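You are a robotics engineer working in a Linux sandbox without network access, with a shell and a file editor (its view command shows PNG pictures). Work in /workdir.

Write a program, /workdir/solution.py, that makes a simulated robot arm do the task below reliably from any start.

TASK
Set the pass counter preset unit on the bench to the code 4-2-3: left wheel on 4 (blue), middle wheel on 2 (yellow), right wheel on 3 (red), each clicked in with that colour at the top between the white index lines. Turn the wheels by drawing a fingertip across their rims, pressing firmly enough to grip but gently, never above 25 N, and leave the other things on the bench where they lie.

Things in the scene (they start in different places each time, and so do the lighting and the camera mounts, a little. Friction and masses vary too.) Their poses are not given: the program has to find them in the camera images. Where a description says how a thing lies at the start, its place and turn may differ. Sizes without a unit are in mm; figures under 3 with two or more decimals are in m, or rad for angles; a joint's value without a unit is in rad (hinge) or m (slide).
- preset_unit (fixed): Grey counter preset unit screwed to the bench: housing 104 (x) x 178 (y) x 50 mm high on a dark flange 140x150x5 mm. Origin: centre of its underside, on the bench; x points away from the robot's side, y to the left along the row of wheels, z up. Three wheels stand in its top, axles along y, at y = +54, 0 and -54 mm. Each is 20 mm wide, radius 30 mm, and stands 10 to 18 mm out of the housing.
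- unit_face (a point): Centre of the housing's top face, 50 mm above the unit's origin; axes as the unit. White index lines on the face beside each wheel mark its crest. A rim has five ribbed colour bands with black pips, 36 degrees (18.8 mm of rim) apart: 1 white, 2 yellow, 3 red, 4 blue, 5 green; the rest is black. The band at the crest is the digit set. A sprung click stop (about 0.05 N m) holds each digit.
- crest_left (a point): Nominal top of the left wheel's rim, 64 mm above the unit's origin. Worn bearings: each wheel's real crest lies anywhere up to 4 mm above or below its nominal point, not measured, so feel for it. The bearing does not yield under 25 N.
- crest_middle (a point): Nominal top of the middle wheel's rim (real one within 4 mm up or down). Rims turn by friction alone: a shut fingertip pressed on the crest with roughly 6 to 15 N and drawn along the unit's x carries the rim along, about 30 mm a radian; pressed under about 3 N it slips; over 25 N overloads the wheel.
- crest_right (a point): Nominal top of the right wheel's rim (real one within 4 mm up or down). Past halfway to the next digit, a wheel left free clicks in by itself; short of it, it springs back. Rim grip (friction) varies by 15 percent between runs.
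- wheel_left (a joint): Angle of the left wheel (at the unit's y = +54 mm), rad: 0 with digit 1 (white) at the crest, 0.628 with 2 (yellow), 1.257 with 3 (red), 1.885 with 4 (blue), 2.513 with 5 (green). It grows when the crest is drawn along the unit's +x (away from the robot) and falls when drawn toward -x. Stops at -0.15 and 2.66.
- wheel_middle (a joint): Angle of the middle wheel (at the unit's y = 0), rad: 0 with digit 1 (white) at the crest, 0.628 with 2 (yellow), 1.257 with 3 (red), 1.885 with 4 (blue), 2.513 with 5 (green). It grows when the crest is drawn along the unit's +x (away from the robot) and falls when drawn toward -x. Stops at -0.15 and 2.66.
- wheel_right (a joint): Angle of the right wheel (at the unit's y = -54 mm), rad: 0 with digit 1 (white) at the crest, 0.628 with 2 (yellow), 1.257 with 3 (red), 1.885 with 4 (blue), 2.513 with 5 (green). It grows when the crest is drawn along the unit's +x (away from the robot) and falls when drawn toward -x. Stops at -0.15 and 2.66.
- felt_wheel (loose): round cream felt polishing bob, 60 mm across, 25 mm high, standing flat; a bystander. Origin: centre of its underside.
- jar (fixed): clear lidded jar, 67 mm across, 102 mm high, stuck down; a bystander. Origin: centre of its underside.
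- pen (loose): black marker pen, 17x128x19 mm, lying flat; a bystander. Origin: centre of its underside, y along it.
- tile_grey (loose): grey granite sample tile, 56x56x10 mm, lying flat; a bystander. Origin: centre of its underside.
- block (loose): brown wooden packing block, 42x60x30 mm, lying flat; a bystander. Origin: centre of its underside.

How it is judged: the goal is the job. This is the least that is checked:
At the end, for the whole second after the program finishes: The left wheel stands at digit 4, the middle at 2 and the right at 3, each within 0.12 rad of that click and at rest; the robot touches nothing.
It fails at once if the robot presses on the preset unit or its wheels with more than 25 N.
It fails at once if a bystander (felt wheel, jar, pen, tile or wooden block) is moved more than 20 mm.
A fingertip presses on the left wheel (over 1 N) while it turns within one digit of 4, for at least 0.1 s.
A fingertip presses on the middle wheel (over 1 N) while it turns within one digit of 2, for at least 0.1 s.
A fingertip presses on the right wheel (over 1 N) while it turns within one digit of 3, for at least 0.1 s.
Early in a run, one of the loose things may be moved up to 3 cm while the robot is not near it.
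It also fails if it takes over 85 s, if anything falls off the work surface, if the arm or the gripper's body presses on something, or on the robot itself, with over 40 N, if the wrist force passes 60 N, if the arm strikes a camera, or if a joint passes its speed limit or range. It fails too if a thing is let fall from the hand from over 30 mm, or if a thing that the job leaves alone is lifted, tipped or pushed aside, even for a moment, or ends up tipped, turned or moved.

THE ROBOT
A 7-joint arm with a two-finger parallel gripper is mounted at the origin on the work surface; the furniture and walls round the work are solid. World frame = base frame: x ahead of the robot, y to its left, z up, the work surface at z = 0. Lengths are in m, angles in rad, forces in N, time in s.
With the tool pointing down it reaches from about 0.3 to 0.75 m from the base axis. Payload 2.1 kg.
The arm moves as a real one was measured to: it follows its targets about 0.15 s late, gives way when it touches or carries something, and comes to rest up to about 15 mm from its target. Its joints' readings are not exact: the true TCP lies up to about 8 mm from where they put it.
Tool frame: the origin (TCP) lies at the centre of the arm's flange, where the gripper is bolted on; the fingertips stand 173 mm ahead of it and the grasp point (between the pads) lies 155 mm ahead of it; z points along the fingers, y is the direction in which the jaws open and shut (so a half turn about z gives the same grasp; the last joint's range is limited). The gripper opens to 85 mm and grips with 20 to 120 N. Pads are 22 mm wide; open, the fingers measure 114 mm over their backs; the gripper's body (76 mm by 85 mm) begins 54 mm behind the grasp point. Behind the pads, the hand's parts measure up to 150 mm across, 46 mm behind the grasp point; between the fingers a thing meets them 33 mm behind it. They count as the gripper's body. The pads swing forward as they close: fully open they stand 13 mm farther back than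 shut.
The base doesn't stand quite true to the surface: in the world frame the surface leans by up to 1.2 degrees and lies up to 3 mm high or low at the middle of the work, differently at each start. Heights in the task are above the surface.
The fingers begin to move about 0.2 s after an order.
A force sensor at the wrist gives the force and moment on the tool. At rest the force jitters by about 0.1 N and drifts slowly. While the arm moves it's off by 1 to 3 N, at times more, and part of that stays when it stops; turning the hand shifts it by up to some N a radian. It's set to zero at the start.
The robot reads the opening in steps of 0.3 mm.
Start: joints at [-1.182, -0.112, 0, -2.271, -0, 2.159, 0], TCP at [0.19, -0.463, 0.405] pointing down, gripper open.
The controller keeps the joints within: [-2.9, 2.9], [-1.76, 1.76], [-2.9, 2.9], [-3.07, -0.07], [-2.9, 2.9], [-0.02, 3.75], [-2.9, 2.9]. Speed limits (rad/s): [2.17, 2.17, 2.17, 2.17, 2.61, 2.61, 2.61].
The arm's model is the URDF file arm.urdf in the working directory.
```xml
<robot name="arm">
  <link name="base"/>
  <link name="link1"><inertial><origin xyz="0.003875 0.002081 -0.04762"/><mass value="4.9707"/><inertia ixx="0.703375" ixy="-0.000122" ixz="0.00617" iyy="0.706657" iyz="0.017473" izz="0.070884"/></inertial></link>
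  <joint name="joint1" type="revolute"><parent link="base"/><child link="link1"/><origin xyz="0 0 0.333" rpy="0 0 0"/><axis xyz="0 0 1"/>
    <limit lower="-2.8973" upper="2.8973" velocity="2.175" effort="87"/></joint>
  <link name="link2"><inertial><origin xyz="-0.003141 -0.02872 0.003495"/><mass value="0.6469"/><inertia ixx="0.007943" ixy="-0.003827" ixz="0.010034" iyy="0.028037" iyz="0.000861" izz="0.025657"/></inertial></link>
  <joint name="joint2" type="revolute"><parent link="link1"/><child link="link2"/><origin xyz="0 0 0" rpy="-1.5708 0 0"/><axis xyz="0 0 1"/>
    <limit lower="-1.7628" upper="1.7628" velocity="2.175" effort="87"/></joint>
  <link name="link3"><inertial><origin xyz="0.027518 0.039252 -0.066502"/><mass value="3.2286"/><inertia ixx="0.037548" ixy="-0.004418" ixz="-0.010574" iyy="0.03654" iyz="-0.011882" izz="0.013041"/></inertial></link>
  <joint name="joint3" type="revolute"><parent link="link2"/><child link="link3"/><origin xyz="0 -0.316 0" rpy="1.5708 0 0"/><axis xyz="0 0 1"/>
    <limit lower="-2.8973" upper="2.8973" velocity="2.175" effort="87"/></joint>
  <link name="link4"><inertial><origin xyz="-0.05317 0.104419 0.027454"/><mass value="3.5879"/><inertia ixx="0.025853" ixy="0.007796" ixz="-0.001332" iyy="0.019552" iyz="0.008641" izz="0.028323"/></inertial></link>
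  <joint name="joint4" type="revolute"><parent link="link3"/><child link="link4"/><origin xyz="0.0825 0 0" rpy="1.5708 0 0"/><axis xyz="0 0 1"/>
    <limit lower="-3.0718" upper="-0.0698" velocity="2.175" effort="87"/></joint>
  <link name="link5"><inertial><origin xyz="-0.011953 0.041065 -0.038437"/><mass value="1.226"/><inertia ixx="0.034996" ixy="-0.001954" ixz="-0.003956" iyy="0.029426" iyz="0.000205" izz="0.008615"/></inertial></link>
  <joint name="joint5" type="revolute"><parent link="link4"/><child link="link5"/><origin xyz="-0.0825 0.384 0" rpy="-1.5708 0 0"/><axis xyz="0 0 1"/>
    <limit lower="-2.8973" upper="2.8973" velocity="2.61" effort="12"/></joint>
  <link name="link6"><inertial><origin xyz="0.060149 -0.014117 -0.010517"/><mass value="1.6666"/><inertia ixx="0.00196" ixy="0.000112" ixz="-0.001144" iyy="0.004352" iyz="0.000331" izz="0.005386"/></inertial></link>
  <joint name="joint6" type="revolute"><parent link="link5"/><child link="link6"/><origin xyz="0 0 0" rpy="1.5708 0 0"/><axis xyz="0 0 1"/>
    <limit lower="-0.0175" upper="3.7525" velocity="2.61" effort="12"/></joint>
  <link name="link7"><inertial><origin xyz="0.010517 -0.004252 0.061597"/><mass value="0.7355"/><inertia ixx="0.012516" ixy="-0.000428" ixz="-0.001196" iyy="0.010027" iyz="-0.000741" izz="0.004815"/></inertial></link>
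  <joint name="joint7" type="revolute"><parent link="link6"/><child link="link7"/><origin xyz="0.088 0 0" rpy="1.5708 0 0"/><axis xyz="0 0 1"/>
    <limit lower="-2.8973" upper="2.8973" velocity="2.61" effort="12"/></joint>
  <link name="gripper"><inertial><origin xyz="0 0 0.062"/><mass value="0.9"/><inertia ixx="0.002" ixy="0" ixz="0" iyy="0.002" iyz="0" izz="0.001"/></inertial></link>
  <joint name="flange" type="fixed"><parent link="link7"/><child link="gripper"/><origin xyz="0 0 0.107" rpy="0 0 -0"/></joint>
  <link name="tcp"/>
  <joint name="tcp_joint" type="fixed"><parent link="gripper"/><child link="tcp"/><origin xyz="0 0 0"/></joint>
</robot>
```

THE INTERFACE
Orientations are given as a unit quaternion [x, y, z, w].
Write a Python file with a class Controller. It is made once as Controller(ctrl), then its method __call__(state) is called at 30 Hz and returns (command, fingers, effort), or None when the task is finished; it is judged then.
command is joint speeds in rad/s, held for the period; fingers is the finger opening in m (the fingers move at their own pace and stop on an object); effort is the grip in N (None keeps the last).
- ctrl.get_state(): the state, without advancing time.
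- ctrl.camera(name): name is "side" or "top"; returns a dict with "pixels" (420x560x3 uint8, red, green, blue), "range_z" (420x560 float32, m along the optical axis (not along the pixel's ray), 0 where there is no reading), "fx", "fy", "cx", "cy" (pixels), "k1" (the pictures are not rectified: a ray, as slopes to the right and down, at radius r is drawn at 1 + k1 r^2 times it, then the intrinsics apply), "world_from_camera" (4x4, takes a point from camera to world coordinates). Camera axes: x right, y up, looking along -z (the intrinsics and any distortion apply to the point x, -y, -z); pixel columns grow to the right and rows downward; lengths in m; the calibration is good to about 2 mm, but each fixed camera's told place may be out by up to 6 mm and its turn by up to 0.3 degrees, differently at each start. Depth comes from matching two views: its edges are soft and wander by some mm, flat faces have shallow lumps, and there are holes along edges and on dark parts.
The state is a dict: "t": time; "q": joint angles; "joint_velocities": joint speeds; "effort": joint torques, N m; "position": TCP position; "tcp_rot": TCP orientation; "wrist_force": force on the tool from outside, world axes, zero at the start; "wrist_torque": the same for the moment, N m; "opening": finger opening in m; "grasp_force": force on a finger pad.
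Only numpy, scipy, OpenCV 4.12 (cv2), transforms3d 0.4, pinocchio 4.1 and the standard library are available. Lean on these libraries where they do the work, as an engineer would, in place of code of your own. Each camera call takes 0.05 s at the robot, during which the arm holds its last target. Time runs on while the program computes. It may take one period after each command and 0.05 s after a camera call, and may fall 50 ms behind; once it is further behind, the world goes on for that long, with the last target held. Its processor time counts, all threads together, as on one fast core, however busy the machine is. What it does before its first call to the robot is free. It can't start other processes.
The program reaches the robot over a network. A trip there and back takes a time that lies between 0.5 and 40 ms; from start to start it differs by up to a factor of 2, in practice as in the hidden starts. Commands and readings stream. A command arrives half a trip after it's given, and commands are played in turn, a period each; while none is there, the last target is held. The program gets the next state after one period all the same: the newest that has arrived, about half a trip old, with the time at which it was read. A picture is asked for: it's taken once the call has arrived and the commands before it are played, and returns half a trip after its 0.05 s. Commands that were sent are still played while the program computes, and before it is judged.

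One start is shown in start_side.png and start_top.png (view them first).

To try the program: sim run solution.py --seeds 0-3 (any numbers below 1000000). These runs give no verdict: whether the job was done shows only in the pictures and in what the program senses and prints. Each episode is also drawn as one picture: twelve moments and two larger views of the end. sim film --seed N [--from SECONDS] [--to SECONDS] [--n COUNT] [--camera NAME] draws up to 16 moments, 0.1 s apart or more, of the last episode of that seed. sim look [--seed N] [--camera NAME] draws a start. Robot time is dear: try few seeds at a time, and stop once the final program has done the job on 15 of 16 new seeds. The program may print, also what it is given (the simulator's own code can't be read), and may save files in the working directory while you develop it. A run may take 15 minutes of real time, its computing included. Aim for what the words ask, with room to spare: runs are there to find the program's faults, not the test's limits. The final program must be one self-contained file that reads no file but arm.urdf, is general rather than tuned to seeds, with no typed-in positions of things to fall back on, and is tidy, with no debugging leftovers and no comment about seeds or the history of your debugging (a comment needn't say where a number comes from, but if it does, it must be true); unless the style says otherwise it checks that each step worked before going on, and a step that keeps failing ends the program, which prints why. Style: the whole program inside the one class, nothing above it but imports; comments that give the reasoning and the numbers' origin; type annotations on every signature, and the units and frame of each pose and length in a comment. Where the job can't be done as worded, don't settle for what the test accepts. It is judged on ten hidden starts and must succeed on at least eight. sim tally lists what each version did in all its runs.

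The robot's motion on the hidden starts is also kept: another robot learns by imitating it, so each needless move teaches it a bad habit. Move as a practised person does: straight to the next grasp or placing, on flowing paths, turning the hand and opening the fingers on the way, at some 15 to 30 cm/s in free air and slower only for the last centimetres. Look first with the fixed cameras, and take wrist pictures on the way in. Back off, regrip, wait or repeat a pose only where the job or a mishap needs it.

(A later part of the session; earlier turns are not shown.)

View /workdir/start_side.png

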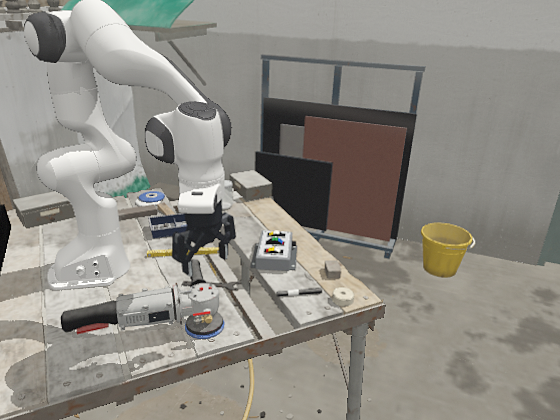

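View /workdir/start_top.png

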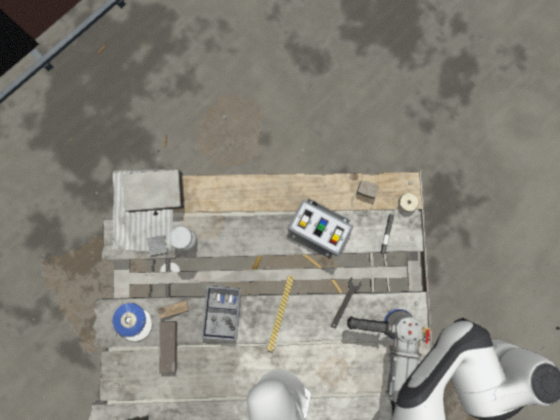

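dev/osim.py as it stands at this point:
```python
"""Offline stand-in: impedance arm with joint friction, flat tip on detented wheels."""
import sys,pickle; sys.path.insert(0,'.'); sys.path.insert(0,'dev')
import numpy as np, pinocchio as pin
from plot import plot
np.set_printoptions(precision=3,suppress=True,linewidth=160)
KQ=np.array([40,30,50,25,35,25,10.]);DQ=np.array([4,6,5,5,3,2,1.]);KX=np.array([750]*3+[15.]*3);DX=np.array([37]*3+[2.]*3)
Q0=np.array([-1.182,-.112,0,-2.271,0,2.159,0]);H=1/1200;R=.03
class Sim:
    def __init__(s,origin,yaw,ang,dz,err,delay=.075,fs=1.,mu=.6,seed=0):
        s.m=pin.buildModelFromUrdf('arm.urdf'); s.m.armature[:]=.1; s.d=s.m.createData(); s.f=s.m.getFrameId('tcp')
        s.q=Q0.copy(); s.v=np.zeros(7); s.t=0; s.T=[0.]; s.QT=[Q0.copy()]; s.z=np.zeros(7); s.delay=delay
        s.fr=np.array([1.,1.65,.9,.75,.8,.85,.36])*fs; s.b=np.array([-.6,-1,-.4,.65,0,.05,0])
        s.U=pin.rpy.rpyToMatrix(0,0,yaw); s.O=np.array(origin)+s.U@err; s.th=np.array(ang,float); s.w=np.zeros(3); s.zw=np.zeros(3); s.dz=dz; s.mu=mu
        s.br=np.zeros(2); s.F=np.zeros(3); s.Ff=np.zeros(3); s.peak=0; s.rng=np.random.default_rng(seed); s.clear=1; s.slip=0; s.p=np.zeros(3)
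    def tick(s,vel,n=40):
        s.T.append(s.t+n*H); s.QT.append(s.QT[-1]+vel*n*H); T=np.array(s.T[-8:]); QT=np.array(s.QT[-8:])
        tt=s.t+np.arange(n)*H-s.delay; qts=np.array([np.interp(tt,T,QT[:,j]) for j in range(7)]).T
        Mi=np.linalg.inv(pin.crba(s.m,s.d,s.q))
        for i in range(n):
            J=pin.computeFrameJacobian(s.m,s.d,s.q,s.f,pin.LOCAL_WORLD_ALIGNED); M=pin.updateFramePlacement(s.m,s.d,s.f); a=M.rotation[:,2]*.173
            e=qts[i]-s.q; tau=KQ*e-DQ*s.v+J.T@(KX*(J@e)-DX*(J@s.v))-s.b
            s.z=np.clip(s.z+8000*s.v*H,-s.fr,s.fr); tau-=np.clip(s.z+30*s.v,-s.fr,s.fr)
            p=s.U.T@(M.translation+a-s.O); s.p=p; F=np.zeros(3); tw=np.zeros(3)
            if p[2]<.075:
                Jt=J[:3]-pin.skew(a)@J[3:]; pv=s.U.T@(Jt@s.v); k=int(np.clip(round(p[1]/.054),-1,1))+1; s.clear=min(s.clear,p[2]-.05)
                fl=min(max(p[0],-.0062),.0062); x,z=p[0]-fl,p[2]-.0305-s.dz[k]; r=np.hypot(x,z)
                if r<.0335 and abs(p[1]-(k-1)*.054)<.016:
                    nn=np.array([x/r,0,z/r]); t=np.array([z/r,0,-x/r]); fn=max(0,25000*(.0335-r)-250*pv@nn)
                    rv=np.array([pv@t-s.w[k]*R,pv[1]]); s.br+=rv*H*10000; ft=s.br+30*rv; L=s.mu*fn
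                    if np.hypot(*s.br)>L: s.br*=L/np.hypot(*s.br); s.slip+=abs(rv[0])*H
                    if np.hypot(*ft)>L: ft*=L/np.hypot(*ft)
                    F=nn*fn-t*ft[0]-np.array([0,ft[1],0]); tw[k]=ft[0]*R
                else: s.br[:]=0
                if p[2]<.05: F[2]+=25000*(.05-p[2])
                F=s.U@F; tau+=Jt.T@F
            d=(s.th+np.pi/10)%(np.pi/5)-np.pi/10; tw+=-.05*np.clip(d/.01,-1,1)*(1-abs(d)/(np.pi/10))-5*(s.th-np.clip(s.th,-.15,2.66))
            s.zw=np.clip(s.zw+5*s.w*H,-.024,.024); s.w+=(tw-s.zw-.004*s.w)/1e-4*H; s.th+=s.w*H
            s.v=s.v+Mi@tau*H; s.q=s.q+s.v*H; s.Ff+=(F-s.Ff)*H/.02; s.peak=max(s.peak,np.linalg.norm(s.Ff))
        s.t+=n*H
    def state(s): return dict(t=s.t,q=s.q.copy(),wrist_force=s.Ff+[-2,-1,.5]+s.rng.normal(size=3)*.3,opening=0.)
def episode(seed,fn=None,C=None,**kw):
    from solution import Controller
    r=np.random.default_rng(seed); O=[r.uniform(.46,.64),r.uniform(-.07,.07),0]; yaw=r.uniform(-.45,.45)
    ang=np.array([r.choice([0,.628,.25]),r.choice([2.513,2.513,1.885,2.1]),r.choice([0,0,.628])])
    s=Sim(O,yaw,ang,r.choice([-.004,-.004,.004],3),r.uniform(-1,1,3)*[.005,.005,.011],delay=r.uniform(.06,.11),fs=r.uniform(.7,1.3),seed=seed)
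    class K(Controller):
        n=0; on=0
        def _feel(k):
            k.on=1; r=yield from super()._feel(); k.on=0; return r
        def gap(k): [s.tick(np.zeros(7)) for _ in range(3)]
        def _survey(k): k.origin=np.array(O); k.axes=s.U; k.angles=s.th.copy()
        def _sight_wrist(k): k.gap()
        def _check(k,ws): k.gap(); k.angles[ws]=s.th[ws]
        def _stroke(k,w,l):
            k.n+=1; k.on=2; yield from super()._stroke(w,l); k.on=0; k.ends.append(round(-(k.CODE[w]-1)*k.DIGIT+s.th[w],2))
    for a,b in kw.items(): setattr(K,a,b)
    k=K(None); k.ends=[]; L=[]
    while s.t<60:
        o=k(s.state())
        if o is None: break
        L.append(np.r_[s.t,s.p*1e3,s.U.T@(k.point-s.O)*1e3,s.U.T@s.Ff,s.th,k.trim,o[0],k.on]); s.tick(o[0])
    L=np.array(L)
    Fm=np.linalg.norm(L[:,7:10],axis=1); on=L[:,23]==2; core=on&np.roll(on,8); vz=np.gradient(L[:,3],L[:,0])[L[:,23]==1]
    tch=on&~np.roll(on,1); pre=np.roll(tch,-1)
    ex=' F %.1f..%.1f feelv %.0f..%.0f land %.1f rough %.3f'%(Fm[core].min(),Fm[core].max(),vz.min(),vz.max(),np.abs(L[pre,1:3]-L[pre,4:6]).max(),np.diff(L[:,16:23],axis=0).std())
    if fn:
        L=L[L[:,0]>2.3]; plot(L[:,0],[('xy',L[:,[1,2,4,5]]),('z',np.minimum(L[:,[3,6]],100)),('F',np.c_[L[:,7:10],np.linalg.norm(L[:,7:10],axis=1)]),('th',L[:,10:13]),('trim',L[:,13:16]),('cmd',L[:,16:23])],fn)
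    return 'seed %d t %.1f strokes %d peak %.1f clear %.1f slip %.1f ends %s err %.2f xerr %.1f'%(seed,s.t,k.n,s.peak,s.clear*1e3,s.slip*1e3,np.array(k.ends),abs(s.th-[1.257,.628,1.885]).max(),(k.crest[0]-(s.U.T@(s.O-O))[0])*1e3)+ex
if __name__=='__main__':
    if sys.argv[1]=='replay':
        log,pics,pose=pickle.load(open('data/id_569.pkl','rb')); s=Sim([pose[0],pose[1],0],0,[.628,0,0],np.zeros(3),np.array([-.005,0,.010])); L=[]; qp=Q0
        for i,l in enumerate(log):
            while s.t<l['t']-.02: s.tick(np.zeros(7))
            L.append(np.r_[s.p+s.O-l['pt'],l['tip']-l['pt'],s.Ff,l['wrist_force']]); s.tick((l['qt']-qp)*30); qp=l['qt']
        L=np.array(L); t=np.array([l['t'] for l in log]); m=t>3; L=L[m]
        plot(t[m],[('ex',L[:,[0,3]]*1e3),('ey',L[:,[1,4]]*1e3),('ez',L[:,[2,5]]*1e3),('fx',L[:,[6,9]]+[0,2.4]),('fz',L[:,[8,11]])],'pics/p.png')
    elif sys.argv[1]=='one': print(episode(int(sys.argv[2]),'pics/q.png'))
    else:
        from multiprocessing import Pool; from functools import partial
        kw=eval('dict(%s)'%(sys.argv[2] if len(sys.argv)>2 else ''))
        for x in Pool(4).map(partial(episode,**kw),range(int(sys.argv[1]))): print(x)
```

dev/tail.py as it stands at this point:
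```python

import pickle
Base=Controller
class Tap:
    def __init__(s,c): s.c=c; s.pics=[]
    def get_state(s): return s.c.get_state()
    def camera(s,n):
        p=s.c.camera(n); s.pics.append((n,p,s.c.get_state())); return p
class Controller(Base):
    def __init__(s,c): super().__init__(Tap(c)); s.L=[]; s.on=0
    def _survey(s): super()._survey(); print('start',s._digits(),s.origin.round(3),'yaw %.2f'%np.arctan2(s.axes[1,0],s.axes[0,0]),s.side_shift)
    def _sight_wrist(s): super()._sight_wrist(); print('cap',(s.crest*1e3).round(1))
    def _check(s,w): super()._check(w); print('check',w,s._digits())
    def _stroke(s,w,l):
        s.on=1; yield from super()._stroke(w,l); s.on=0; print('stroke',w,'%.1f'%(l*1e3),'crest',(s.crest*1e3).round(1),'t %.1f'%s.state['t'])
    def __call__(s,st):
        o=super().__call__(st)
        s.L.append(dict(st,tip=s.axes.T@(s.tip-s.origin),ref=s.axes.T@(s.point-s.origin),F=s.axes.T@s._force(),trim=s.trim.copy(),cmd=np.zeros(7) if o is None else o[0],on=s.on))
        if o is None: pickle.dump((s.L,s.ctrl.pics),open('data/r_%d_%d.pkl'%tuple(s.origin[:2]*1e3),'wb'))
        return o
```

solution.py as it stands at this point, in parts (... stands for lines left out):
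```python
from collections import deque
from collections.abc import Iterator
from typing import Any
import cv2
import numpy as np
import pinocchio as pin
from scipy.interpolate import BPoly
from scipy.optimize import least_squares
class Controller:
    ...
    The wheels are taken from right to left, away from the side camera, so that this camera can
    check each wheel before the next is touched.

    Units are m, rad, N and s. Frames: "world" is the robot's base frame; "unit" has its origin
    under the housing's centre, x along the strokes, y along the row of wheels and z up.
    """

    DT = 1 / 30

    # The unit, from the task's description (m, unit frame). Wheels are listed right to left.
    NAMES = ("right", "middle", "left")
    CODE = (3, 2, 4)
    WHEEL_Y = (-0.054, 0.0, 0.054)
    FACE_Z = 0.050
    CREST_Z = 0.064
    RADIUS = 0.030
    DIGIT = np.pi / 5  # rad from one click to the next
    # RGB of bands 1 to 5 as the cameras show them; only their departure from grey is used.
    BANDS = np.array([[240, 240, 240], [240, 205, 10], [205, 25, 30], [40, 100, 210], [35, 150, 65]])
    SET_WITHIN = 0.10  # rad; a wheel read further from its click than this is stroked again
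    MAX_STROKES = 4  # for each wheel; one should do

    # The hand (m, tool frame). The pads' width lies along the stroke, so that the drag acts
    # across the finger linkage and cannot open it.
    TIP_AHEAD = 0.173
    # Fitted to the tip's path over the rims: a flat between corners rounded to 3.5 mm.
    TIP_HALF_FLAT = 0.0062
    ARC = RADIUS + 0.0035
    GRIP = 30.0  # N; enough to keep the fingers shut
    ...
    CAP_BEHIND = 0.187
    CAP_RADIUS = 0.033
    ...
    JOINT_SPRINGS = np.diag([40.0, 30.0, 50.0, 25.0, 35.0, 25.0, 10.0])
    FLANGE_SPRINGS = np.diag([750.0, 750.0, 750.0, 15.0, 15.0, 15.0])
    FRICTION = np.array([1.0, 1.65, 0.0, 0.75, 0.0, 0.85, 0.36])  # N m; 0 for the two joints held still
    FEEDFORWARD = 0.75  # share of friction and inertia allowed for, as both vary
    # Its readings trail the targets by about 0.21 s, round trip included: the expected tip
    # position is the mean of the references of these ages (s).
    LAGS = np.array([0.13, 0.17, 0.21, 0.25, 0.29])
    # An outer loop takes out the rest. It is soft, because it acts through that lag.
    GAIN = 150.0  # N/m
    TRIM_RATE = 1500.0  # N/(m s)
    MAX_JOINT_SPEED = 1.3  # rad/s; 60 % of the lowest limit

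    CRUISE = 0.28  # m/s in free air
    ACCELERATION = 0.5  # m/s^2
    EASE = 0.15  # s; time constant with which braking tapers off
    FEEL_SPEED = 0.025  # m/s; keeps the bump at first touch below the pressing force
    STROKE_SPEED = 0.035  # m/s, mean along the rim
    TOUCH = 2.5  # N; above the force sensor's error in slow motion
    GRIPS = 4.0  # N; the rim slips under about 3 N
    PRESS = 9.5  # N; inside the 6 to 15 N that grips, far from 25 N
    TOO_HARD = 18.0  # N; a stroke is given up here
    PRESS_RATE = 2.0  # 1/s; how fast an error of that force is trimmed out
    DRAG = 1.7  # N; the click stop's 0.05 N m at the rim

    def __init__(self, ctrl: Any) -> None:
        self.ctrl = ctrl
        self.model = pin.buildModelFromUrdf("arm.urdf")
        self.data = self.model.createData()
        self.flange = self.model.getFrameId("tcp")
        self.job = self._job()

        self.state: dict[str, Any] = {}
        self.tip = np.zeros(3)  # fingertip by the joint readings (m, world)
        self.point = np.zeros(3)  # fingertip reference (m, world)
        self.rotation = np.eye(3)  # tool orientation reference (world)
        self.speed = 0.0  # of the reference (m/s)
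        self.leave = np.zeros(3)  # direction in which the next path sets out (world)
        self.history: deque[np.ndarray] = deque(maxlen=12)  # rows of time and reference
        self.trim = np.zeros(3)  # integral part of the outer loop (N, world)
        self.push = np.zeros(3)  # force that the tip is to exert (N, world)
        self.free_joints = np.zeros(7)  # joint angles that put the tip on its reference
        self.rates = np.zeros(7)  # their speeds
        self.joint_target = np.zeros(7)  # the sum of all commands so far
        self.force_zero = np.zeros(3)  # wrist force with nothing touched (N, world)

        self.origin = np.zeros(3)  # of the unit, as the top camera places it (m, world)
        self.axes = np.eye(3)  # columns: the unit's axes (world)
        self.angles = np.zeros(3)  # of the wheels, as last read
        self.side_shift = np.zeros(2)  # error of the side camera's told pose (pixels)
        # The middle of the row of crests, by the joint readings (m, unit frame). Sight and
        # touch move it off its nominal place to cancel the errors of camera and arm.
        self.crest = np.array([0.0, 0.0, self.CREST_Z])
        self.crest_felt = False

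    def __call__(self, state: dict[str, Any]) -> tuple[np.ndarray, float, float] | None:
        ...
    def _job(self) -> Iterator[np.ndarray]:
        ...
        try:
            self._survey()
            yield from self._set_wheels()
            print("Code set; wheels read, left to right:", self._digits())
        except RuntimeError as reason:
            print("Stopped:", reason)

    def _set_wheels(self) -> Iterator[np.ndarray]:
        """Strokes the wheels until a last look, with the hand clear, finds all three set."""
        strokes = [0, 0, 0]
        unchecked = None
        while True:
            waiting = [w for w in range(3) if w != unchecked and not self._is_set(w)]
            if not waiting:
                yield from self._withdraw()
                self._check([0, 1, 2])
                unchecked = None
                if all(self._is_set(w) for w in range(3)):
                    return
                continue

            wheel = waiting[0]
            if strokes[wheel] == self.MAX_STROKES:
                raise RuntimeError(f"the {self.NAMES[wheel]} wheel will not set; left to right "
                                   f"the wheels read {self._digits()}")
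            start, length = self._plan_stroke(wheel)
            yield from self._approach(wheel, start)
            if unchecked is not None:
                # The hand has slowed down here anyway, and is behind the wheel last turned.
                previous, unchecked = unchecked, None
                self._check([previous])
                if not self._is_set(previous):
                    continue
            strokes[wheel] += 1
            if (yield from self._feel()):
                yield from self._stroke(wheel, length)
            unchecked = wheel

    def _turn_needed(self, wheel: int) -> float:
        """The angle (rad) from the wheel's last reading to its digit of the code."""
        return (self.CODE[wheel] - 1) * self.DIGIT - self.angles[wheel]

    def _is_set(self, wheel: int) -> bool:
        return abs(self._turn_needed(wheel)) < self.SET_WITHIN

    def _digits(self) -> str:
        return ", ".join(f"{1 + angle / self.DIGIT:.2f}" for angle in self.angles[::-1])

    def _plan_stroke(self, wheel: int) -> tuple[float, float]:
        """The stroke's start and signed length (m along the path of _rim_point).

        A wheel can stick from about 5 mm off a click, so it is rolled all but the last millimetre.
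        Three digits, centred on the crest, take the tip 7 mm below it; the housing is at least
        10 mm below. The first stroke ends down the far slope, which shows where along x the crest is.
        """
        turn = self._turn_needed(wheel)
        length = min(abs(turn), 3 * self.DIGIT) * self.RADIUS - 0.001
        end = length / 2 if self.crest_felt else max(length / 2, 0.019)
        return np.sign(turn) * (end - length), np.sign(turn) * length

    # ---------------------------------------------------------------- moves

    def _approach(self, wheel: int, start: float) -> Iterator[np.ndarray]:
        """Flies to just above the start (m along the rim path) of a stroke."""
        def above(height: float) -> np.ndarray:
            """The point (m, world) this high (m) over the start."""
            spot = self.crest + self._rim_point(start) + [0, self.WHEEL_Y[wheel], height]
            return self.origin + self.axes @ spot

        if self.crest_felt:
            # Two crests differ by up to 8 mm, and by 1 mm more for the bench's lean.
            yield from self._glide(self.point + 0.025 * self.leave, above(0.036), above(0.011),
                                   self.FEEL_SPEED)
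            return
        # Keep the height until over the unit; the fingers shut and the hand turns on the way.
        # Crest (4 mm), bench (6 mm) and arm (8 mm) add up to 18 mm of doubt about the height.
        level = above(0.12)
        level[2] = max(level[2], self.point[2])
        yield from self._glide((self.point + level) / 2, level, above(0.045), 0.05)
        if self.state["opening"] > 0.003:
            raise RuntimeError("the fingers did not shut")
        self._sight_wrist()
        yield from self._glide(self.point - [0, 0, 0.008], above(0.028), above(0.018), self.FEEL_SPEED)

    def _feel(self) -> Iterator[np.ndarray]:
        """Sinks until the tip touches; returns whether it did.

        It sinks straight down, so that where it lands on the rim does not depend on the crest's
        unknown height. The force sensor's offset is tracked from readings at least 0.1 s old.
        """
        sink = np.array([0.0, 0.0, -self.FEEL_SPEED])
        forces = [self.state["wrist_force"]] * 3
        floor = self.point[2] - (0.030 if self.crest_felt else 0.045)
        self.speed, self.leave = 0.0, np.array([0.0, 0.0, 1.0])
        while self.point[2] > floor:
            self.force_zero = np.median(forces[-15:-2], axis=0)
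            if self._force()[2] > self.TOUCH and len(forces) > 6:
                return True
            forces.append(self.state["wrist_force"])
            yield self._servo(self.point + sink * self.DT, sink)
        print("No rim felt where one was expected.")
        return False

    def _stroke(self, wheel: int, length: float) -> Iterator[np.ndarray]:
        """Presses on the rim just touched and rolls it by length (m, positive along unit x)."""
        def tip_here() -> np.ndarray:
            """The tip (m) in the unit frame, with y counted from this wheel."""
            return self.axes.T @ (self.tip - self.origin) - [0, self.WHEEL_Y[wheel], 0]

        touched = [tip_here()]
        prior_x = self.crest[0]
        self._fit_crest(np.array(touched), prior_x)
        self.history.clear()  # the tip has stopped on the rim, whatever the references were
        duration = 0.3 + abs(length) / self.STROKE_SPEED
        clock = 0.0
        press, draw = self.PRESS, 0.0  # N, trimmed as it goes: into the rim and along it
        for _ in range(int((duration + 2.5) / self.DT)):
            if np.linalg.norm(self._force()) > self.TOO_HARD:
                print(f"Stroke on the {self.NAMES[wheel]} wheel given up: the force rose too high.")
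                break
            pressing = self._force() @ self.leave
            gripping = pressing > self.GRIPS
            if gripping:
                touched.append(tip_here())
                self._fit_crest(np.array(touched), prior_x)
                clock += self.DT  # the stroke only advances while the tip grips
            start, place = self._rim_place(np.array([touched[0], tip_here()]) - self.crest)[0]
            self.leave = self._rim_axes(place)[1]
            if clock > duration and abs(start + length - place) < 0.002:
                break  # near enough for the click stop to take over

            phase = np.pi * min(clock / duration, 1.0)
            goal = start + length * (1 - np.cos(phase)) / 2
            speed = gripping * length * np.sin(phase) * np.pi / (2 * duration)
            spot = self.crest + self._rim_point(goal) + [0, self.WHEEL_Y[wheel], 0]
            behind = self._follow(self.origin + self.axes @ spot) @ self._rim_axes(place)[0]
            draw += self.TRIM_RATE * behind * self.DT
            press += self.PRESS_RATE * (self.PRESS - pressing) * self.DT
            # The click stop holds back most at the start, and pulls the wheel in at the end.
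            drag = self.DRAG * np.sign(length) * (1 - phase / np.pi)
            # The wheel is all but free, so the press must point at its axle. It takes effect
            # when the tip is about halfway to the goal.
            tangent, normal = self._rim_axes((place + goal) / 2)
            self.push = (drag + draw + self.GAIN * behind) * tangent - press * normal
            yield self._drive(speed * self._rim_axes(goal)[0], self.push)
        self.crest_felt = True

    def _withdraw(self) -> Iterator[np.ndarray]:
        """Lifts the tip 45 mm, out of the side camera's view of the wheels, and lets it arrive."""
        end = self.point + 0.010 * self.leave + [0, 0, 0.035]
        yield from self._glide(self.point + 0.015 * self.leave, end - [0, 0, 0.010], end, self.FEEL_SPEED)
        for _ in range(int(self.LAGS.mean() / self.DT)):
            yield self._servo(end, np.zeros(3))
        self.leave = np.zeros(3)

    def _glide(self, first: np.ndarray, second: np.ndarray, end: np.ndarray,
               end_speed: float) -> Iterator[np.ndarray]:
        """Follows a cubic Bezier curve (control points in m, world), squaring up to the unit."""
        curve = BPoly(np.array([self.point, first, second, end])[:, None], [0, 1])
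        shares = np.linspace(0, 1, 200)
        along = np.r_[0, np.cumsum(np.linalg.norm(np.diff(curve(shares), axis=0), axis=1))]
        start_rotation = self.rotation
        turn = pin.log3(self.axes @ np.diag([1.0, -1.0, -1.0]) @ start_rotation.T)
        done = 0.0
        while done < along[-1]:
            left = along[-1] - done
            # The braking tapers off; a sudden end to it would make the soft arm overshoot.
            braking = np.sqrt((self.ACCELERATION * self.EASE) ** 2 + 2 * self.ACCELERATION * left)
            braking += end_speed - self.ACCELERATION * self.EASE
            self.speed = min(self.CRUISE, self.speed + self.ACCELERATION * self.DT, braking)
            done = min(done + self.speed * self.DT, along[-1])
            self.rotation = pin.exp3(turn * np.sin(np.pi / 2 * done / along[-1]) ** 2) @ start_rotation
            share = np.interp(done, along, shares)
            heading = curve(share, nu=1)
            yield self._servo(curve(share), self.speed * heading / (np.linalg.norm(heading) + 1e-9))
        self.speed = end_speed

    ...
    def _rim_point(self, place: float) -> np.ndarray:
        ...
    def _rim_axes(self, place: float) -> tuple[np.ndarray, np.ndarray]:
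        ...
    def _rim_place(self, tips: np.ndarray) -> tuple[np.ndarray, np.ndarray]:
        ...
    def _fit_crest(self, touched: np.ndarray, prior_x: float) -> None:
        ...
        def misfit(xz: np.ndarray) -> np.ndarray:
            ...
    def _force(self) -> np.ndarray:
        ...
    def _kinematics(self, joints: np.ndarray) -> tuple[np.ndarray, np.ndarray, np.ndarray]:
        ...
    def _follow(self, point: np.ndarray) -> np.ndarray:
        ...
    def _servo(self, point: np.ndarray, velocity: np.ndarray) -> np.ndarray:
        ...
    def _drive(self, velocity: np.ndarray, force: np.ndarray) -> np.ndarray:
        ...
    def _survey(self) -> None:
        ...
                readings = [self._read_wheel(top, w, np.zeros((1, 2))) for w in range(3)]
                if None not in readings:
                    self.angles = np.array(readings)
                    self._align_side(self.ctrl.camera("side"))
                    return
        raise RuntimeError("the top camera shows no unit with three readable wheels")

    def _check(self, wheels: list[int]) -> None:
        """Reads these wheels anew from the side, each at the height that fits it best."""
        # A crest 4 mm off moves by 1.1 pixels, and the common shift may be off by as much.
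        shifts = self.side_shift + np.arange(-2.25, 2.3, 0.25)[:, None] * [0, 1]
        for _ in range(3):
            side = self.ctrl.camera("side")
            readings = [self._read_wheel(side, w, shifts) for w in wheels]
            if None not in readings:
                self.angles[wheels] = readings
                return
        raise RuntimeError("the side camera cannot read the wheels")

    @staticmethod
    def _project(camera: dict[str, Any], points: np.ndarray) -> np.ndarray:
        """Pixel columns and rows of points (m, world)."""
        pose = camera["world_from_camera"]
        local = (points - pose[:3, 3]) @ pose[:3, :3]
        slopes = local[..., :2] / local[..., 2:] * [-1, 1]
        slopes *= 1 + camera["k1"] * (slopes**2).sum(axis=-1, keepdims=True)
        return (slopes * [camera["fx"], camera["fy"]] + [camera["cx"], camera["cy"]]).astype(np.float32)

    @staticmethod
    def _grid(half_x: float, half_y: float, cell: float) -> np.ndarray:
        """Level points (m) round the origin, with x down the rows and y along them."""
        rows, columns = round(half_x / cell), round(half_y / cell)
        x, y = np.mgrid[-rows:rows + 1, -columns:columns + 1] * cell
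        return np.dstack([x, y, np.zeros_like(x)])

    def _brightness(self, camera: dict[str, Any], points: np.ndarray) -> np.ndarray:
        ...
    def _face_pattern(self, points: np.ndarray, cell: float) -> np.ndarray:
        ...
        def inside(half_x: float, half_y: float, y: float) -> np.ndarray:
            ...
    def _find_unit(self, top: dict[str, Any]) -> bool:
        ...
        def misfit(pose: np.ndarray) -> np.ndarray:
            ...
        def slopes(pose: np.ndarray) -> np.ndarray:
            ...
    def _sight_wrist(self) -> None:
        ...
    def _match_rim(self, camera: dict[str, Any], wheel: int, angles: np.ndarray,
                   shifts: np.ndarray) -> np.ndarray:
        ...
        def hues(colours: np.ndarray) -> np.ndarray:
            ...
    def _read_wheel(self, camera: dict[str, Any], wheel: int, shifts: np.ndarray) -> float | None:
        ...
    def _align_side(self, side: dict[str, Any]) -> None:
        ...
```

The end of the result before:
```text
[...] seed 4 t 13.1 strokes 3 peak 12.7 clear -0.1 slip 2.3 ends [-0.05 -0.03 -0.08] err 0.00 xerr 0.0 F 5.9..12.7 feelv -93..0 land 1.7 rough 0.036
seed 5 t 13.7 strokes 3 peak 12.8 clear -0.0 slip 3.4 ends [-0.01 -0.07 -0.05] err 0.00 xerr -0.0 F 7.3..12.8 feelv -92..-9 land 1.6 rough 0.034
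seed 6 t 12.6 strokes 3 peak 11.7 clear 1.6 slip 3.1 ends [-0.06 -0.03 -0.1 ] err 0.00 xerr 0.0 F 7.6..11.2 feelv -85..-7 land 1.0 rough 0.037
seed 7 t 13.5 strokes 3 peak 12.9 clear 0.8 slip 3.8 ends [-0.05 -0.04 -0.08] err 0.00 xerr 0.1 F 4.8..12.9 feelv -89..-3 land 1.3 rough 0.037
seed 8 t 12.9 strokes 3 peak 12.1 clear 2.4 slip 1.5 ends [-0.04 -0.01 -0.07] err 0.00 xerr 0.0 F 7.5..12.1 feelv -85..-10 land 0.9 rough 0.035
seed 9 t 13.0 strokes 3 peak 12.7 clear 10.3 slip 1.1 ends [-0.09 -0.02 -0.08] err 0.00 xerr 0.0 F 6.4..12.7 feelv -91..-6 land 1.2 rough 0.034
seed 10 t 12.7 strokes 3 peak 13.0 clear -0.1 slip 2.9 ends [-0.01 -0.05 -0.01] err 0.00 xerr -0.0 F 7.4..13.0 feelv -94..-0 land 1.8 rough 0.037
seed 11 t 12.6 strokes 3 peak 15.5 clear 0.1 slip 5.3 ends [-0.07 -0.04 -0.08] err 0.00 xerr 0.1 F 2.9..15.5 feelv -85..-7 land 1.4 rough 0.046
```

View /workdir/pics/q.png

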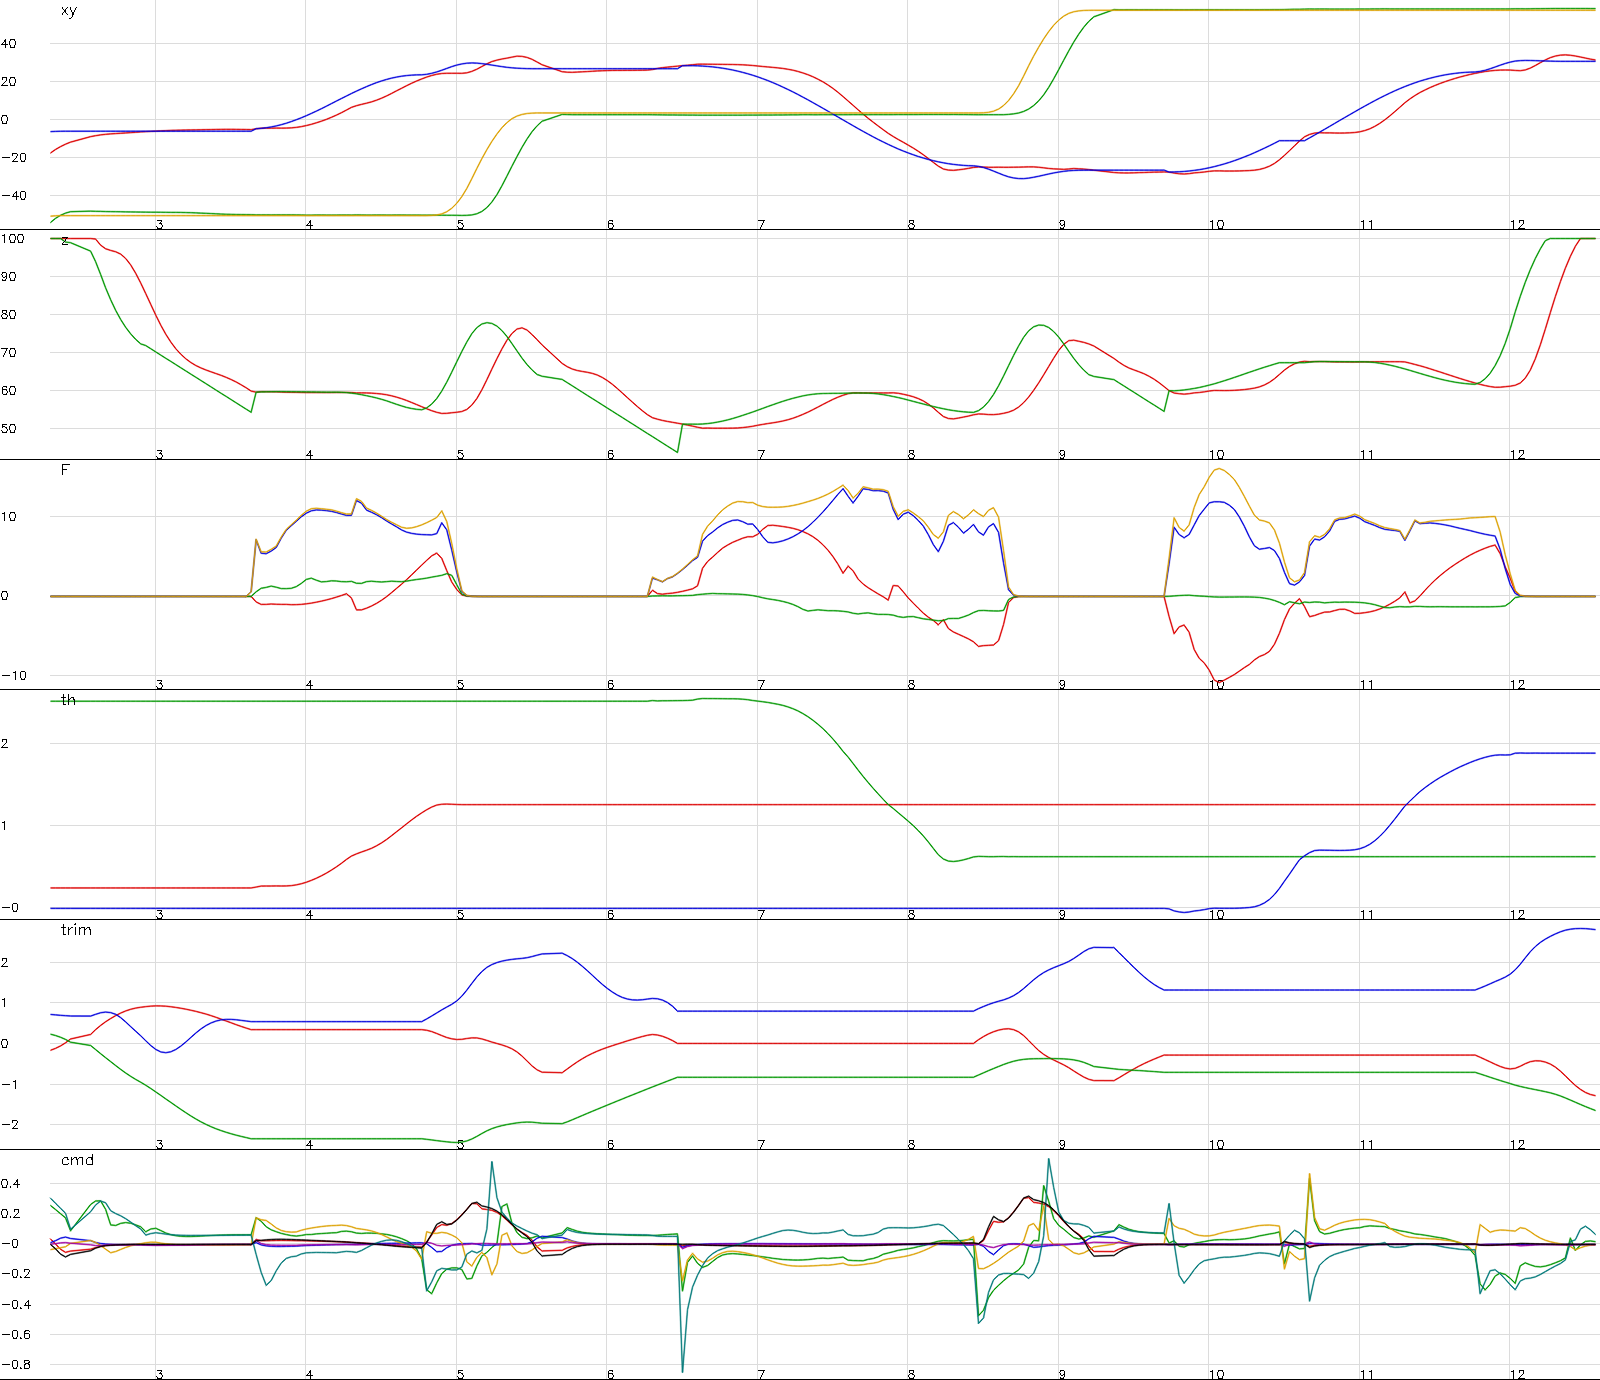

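```bash
cd /workdir; python - <<'E'
s=open('solution.py').read()
def rep(a,b):
    global s
    assert s.count(a)==1,a
    s=s.replace(a,b)
def between(a,b,new):
    global s
    i=s.index(a); j=s.index(b,i); s=s[:i]+new+s[j:]
between("    def _set_wheels","    def _turn_needed",'''    def _set_wheels(self) -> Iterator[np.ndarray]:
        """Strokes the wheels until a last look, with the hand clear, finds all three set."""
        strokes = [0, 0, 0]
        unchecked = None  # the wheel whose angle is as planned rather than as seen
        while True:
            wheel = next((w for w in range(3) if not self._is_set(w)), None)
            if wheel is None:
                yield from self._withdraw()
                unchecked = None
                if self._check([0, 1, 2]) and all(self._is_set(w) for w in range(3)):
                    return
                continue
            if strokes[wheel] == self.MAX_STROKES:
                raise RuntimeError(f"the {self.NAMES[wheel]} wheel will not set; left to right "
                                   f"the wheels read {self._digits()}")

            turn, start, length = self._plan_stroke(wheel)
            yield from self._approach(wheel, start)
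            # The last stroke is checked here, where the hand has to slow down anyway.
            previous, unchecked = unchecked, None
            if previous is not None and not self._check([previous]):
                continue
            strokes[wheel] += 1
            if (yield from self._feel()):
                yield from self._stroke(wheel, length)
                self.angles[wheel] += turn
                unchecked = wheel

''')
between("    def _plan_stroke","    # ---------------------------------------------------------------- moves",'''    def _plan_stroke(self, wheel: int) -> tuple[float, float, float]:
        """The wheel's next turn (rad), and the stroke's start and signed length (m on the rim path).

        Three digits at once would take the tip 7 mm below the crest, too near a housing that may
        be only 10 mm below it. So a turn of over 2.45 digits (4 mm) stops at a click on the way.
        """
        turn = self._turn_needed(wheel)
        way = np.sign(turn)
        while abs(turn) > 2.45 * self.DIGIT:
            turn -= way * self.DIGIT
        length = abs(turn) * self.RADIUS
        # Short strokes end where a two-digit stroke does. That is on the way to the next stroke,
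        # and far enough down the slope to show where along x the crest is.
        end = max(length / 2, self.DIGIT * self.RADIUS)
        return turn, way * (end - length), way * length

''')
between("        if self.crest_felt:\n            # Two","        # Keep the height",'''        if self.felt_wheel is not None:
            # Two crests differ by up to 8 mm, and by 1 mm more for the bench's lean.
            height = 0.006 if wheel == self.felt_wheel else 0.011
            arch = 0.4 * np.linalg.norm(above(height) - self.point)
            yield from self._glide(self.point + arch * self.leave, above(height + arch), above(height))
            return
''')
s=s.replace("above(0.018), self.FEEL_SPEED)","above(0.018))").replace("end - [0, 0, 0.010], end, self.FEEL_SPEED)","end - [0, 0, 0.010], end)")
rep("               end_speed: float) ->","               end_speed: float = FEEL_SPEED) ->")
rep("        self.speed = end_speed\n","        self.speed, self.leave = end_speed, self.UP\n")
rep("        self.leave = np.zeros(3)\n\n","\n")
rep("        self.leave = np.zeros(3)  #","        self.leave = self.UP  #")
rep("    DT = 1 / 30\n","    DT = 1 / 30\n    UP = np.array([0.0, 0.0, 1.0])\n")
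rep("        self.speed, self.leave = 0.0, np.array([0.0, 0.0, 1.0])\n","        self.speed = 0.0\n")
rep("sink = np.array([0.0, 0.0, -self.FEEL_SPEED])","sink = -self.FEEL_SPEED * self.UP")
rep("(0.030 if self.crest_felt else 0.045)","0.045")
rep("        self.crest_felt = False\n","        self.felt_wheel: int | None = None  # the wheel whose height it has, if any\n")
rep("        self.crest_felt = True\n","        self.felt_wheel = wheel\n")
rep("        print(\"No rim felt where one was expected.\")\n","        print(\"No rim felt where one was expected.\")\n        self.felt_wheel = None\n")
rep("        # Keep the height","        self.crest = np.array([0.0, 0.0, self.CREST_Z])\n        # Keep the height")
between("    def _check","    @staticmethod\n    def _project",'''    def _check(self, wheels: list[int]) -> bool:
        """Reads these wheels from the side; returns whether they stand where they should by now."""
        # A crest 4 mm off moves by 1.1 pixels, and the common shift may be off by as much.
        shifts = self.side_shift + np.arange(-2.25, 2.3, 0.25)[:, None] * [0, 1]
        for _ in range(3):
            side = self.ctrl.camera("side")
            readings = [self._read_wheel(side, w, shifts) for w in wheels]
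            if None not in readings:
                break
        else:
            raise RuntimeError("the side camera cannot read the wheels")
        miss = np.abs(readings - self.angles[wheels]).max()
        self.angles[wheels] = readings
        if miss >= self.SET_WITHIN:
            print("A wheel is not where it was turned to; left to right:", self._digits())
        if miss > 0.8 * self.DIGIT:
            self.felt_wheel = None  # the tip may have missed the rim: sight and feel afresh
        return miss < self.SET_WITHIN

''')
rep("GAIN = 150.0","GAIN = 250.0"); rep("STROKE_SPEED = 0.035","STROKE_SPEED = 0.032"); rep("PRESS = 9.5 ","PRESS = 10.0 "); rep("MAX_STROKES = 4  # for each wheel; one should do","MAX_STROKES = 5  # for each wheel; one or two should do")
open('solution.py','w').write(s)
s=open('dev/osim.py').read()
rep("        def _check(k,ws): k.gap(); k.angles[ws]=s.th[ws]\n","        def _read_wheel(k,c,w,sh): return s.th[w]\n        def camera(k,n): k.gap()\n")
rep("k=K(None);","k=K(None); k.ctrl=k;")
rep("k.n+=1; k.on=2;","k.n+=1; k.on=2; a0=s.th[w];"); rep("round(-(k.CODE[w]-1)*k.DIGIT+s.th[w],2)","round((s.th[w]-k.angles[w]-l/.03)*np.sign(l),2)")
open('dev/osim.py','w').write(s)
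s=open('dev/tail.py').read()
rep("super()._check(w); print('check',w,s._digits())","r=super()._check(w); print('check',w,s._digits()); return r")
open('dev/tail.py','w').write(s)
E
export OMP_NUM_THREADS=1; python dev/osim.py one 11; python dev/osim.py 24 | grep -v ^Code
```

View /workdir/pics/q.png

```text
A wheel is not where it was turned to; left to right: 1.00, 1.71, 3.00
Code set; wheels read, left to right: 4.01, 2.01, 3.00
seed 11 t 18.4 strokes 6 peak 13.9 clear 3.2 slip 3.6 ends [ 0.    0.07  0.    0.01  0.   -0.03] err 0.00 xerr 0.0 F 6.1..13.9 feelv -87..1 land 2.3 rough 0.049
A wheel is not where it was turned to; left to right: 1.00, 1.70, 3.00
A wheel is not where it was turned to; left to right: 2.00, 1.50, 3.00
A wheel is not where it was turned to; left to right: 1.00, 1.71, 3.00
A wheel is not where it was turned to; left to right: 1.00, 1.51, 3.00
A wheel is not where it was turned to; left to right: 1.00, 1.61, 3.00
seed 0 t 19.4 strokes 6 peak 16.3 clear 1.6 slip 4.2 ends [ 0.03  0.06 -0.04 -0.02  0.02 -0.04] err 0.00 xerr -0.1 F 6.6..16.3 feelv -91..3 land 2.1 rough 0.041
seed 1 t 15.1 strokes 4 peak 14.0 clear 5.7 slip 1.6 ends [-0.01  0.03  0.02 -0.06] err 0.00 xerr -0.2 F 8.0..13.9 feelv -87..-0 land 4.2 rough 0.037
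seed 2 t 19.3 strokes 6 peak 13.8 clear 5.0 slip 2.2 ends [ 0.01  0.04  0.01  0.02  0.01 -0.04] err 0.00 xerr -0.0 F 5.0..13.7 feelv -91..7 land 3.6 rough 0.048
seed 3 t 14.3 strokes 4 peak 12.9 clear 5.8 slip 1.9 ends [-0.01  0.07 -0.   -0.06] err 0.00 xerr -0.1 F 7.5..12.9 feelv -85..2 land 1.5 rough 0.039
seed 4 t 17.5 strokes 5 peak 14.3 clear 1.2 slip 3.7 ends [ 0.02  0.07  0.07  0.02 -0.07] err 0.00 xerr -0.1 F 7.4..14.3 feelv -97..7 land 4.2 rough 0.041
seed 5 t 15.0 strokes 4 peak 15.1 clear 0.2 slip 2.4 ends [0.04 0.01 0.05 0.05] err 0.00 xerr 0.0 F 7.6..15.1 feelv -94..18 land 2.0 rough 0.038
seed 6 t 15.6 strokes 5 peak 12.6 clear 6.0 slip 2.7 ends [-0.01  0.07  0.03  0.01 -0.02] err 0.00 xerr -0.1 F 8.7..12.3 feelv -88..-4 land 1.3 rough 0.038
seed 7 t 15.9 strokes 5 peak 13.2 clear 4.1 slip 3.4 ends [ 0.    0.07  0.03  0.01 -0.04] err 0.00 xerr -0.0 F 7.6..13.2 feelv -92..1 land 2.0 rough 0.039
seed 8 t 14.6 strokes 4 peak 12.8 clear 4.7 slip 2.1 ends [ 0.01  0.07  0.03 -0.03] err 0.00 xerr -0.0 F 7.9..12.8 feelv -88..-5 land 1.1 rough 0.036
seed 9 t 14.8 strokes 4 peak 13.1 clear 11.7 slip 1.7 ends [ 0.01  0.05  0.04 -0.03] err 0.00 xerr -0.1 F 8.7..13.1 feelv -95..-4 land 1.4 rough 0.035
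seed 10 t 17.4 strokes 5 peak 14.6 clear 0.3 slip 3.5 ends [ 0.03  0.02  0.05 -0.05  0.02] err 0.00 xerr 0.1 F 5.0..14.6 feelv -96..14 land 3.7 rough 0.044
seed 11 t 18.4 strokes 6 peak 13.9 clear 3.2 slip 3.6 ends [ 0.    0.07  0.    0.01  0.   -0.03] err 0.00 xerr 0.0 F 6.1..13.9 feelv -87..1 land 2.3 rough 0.049
seed 12 t 16.1 strokes 5 peak 13.3 clear 5.4 slip 2.9 ends [0.01 0.05 0.04 0.02 0.  ] err 0.00 xerr 0.1 F 6.4..13.3 feelv -86..-6 land 0.8 rough 0.042
seed 13 t 16.8 strokes 5 peak 13.2 clear 6.3 slip 2.6 ends [ 0.    0.06  0.05  0.03 -0.04] err 0.00 xerr -0.0 F 8.0..13.2 feelv -93..8 land 2.2 rough 0.040
seed 14 t 14.4 strokes 4 peak 13.7 clear 3.2 slip 0.9 ends [ 0.01  0.04  0.03 -0.05] err 0.00 xerr -0.2 F 7.3..13.6 feelv -96..-0 land 2.0 rough 0.036
seed 15 t 17.5 strokes 5 peak 15.1 clear 5.5 slip 2.5 ends [ 0.04  0.    0.02  0.05 -0.05] err 0.00 xerr -0.1 F 6.2..15.1 feelv -91..20 land 3.3 rough 0.040
seed 16 t 16.6 strokes 5 peak 13.3 clear 3.9 slip 2.3 ends [-0.01  0.07  0.03  0.03 -0.03] err 0.00 xerr 0.0 F 8.0..13.2 feelv -91..-6 land 1.5 rough 0.039
seed 17 t 16.0 strokes 5 peak 12.6 clear 5.7 slip 3.3 ends [-0.    0.07  0.02  0.02 -0.03] err 0.00 xerr -0.1 F 8.4..12.5 feelv -90..1 land 1.3 rough 0.038
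seed 18 t 14.0 strokes 4 peak 13.3 clear 6.5 slip 2.1 ends [-0.    0.06  0.01  0.01] err 0.00 xerr -0.0 F 8.9..13.3 feelv -87..-8 land 1.5 rough 0.038
seed 19 t 19.5 strokes 6 peak 16.6 clear -0.2 slip 7.1 ends [ 0.04  0.09  0.04 -0.02  0.02 -0.06] err 0.00 xerr -0.1 F 6.2..16.5 feelv -90..4 land 3.5 rough 0.044
seed 20 t 14.4 strokes 4 peak 14.4 clear 4.7 slip 2.8 ends [ 0.    0.02  0.02 -0.05] err 0.00 xerr -0.2 F 7.4..14.3 feelv -87..-0 land 2.5 rough 0.037
seed 21 t 15.7 strokes 5 peak 13.1 clear 4.2 slip 2.8 ends [ 0.02  0.07  0.02  0.02 -0.03] err 0.00 xerr -0.0 F 8.1..13.1 feelv -94..2 land 1.6 rough 0.038
seed 22 t 14.7 strokes 4 peak 15.5 clear 5.4 slip 2.5 ends [ 0.01  0.01  0.03 -0.06] err 0.00 xerr -0.1 F 6.0..15.4 feelv -88..-0 land 1.6 rough 0.036
seed 23 t 15.6 strokes 5 peak 14.0 clear 4.0 slip 2.6 ends [ 0.03  0.03  0.    0.03 -0.03] err 0.00 xerr -0.1 F 8.4..13.9 feelv -92..-6 land 2.1 rough 0.038
```

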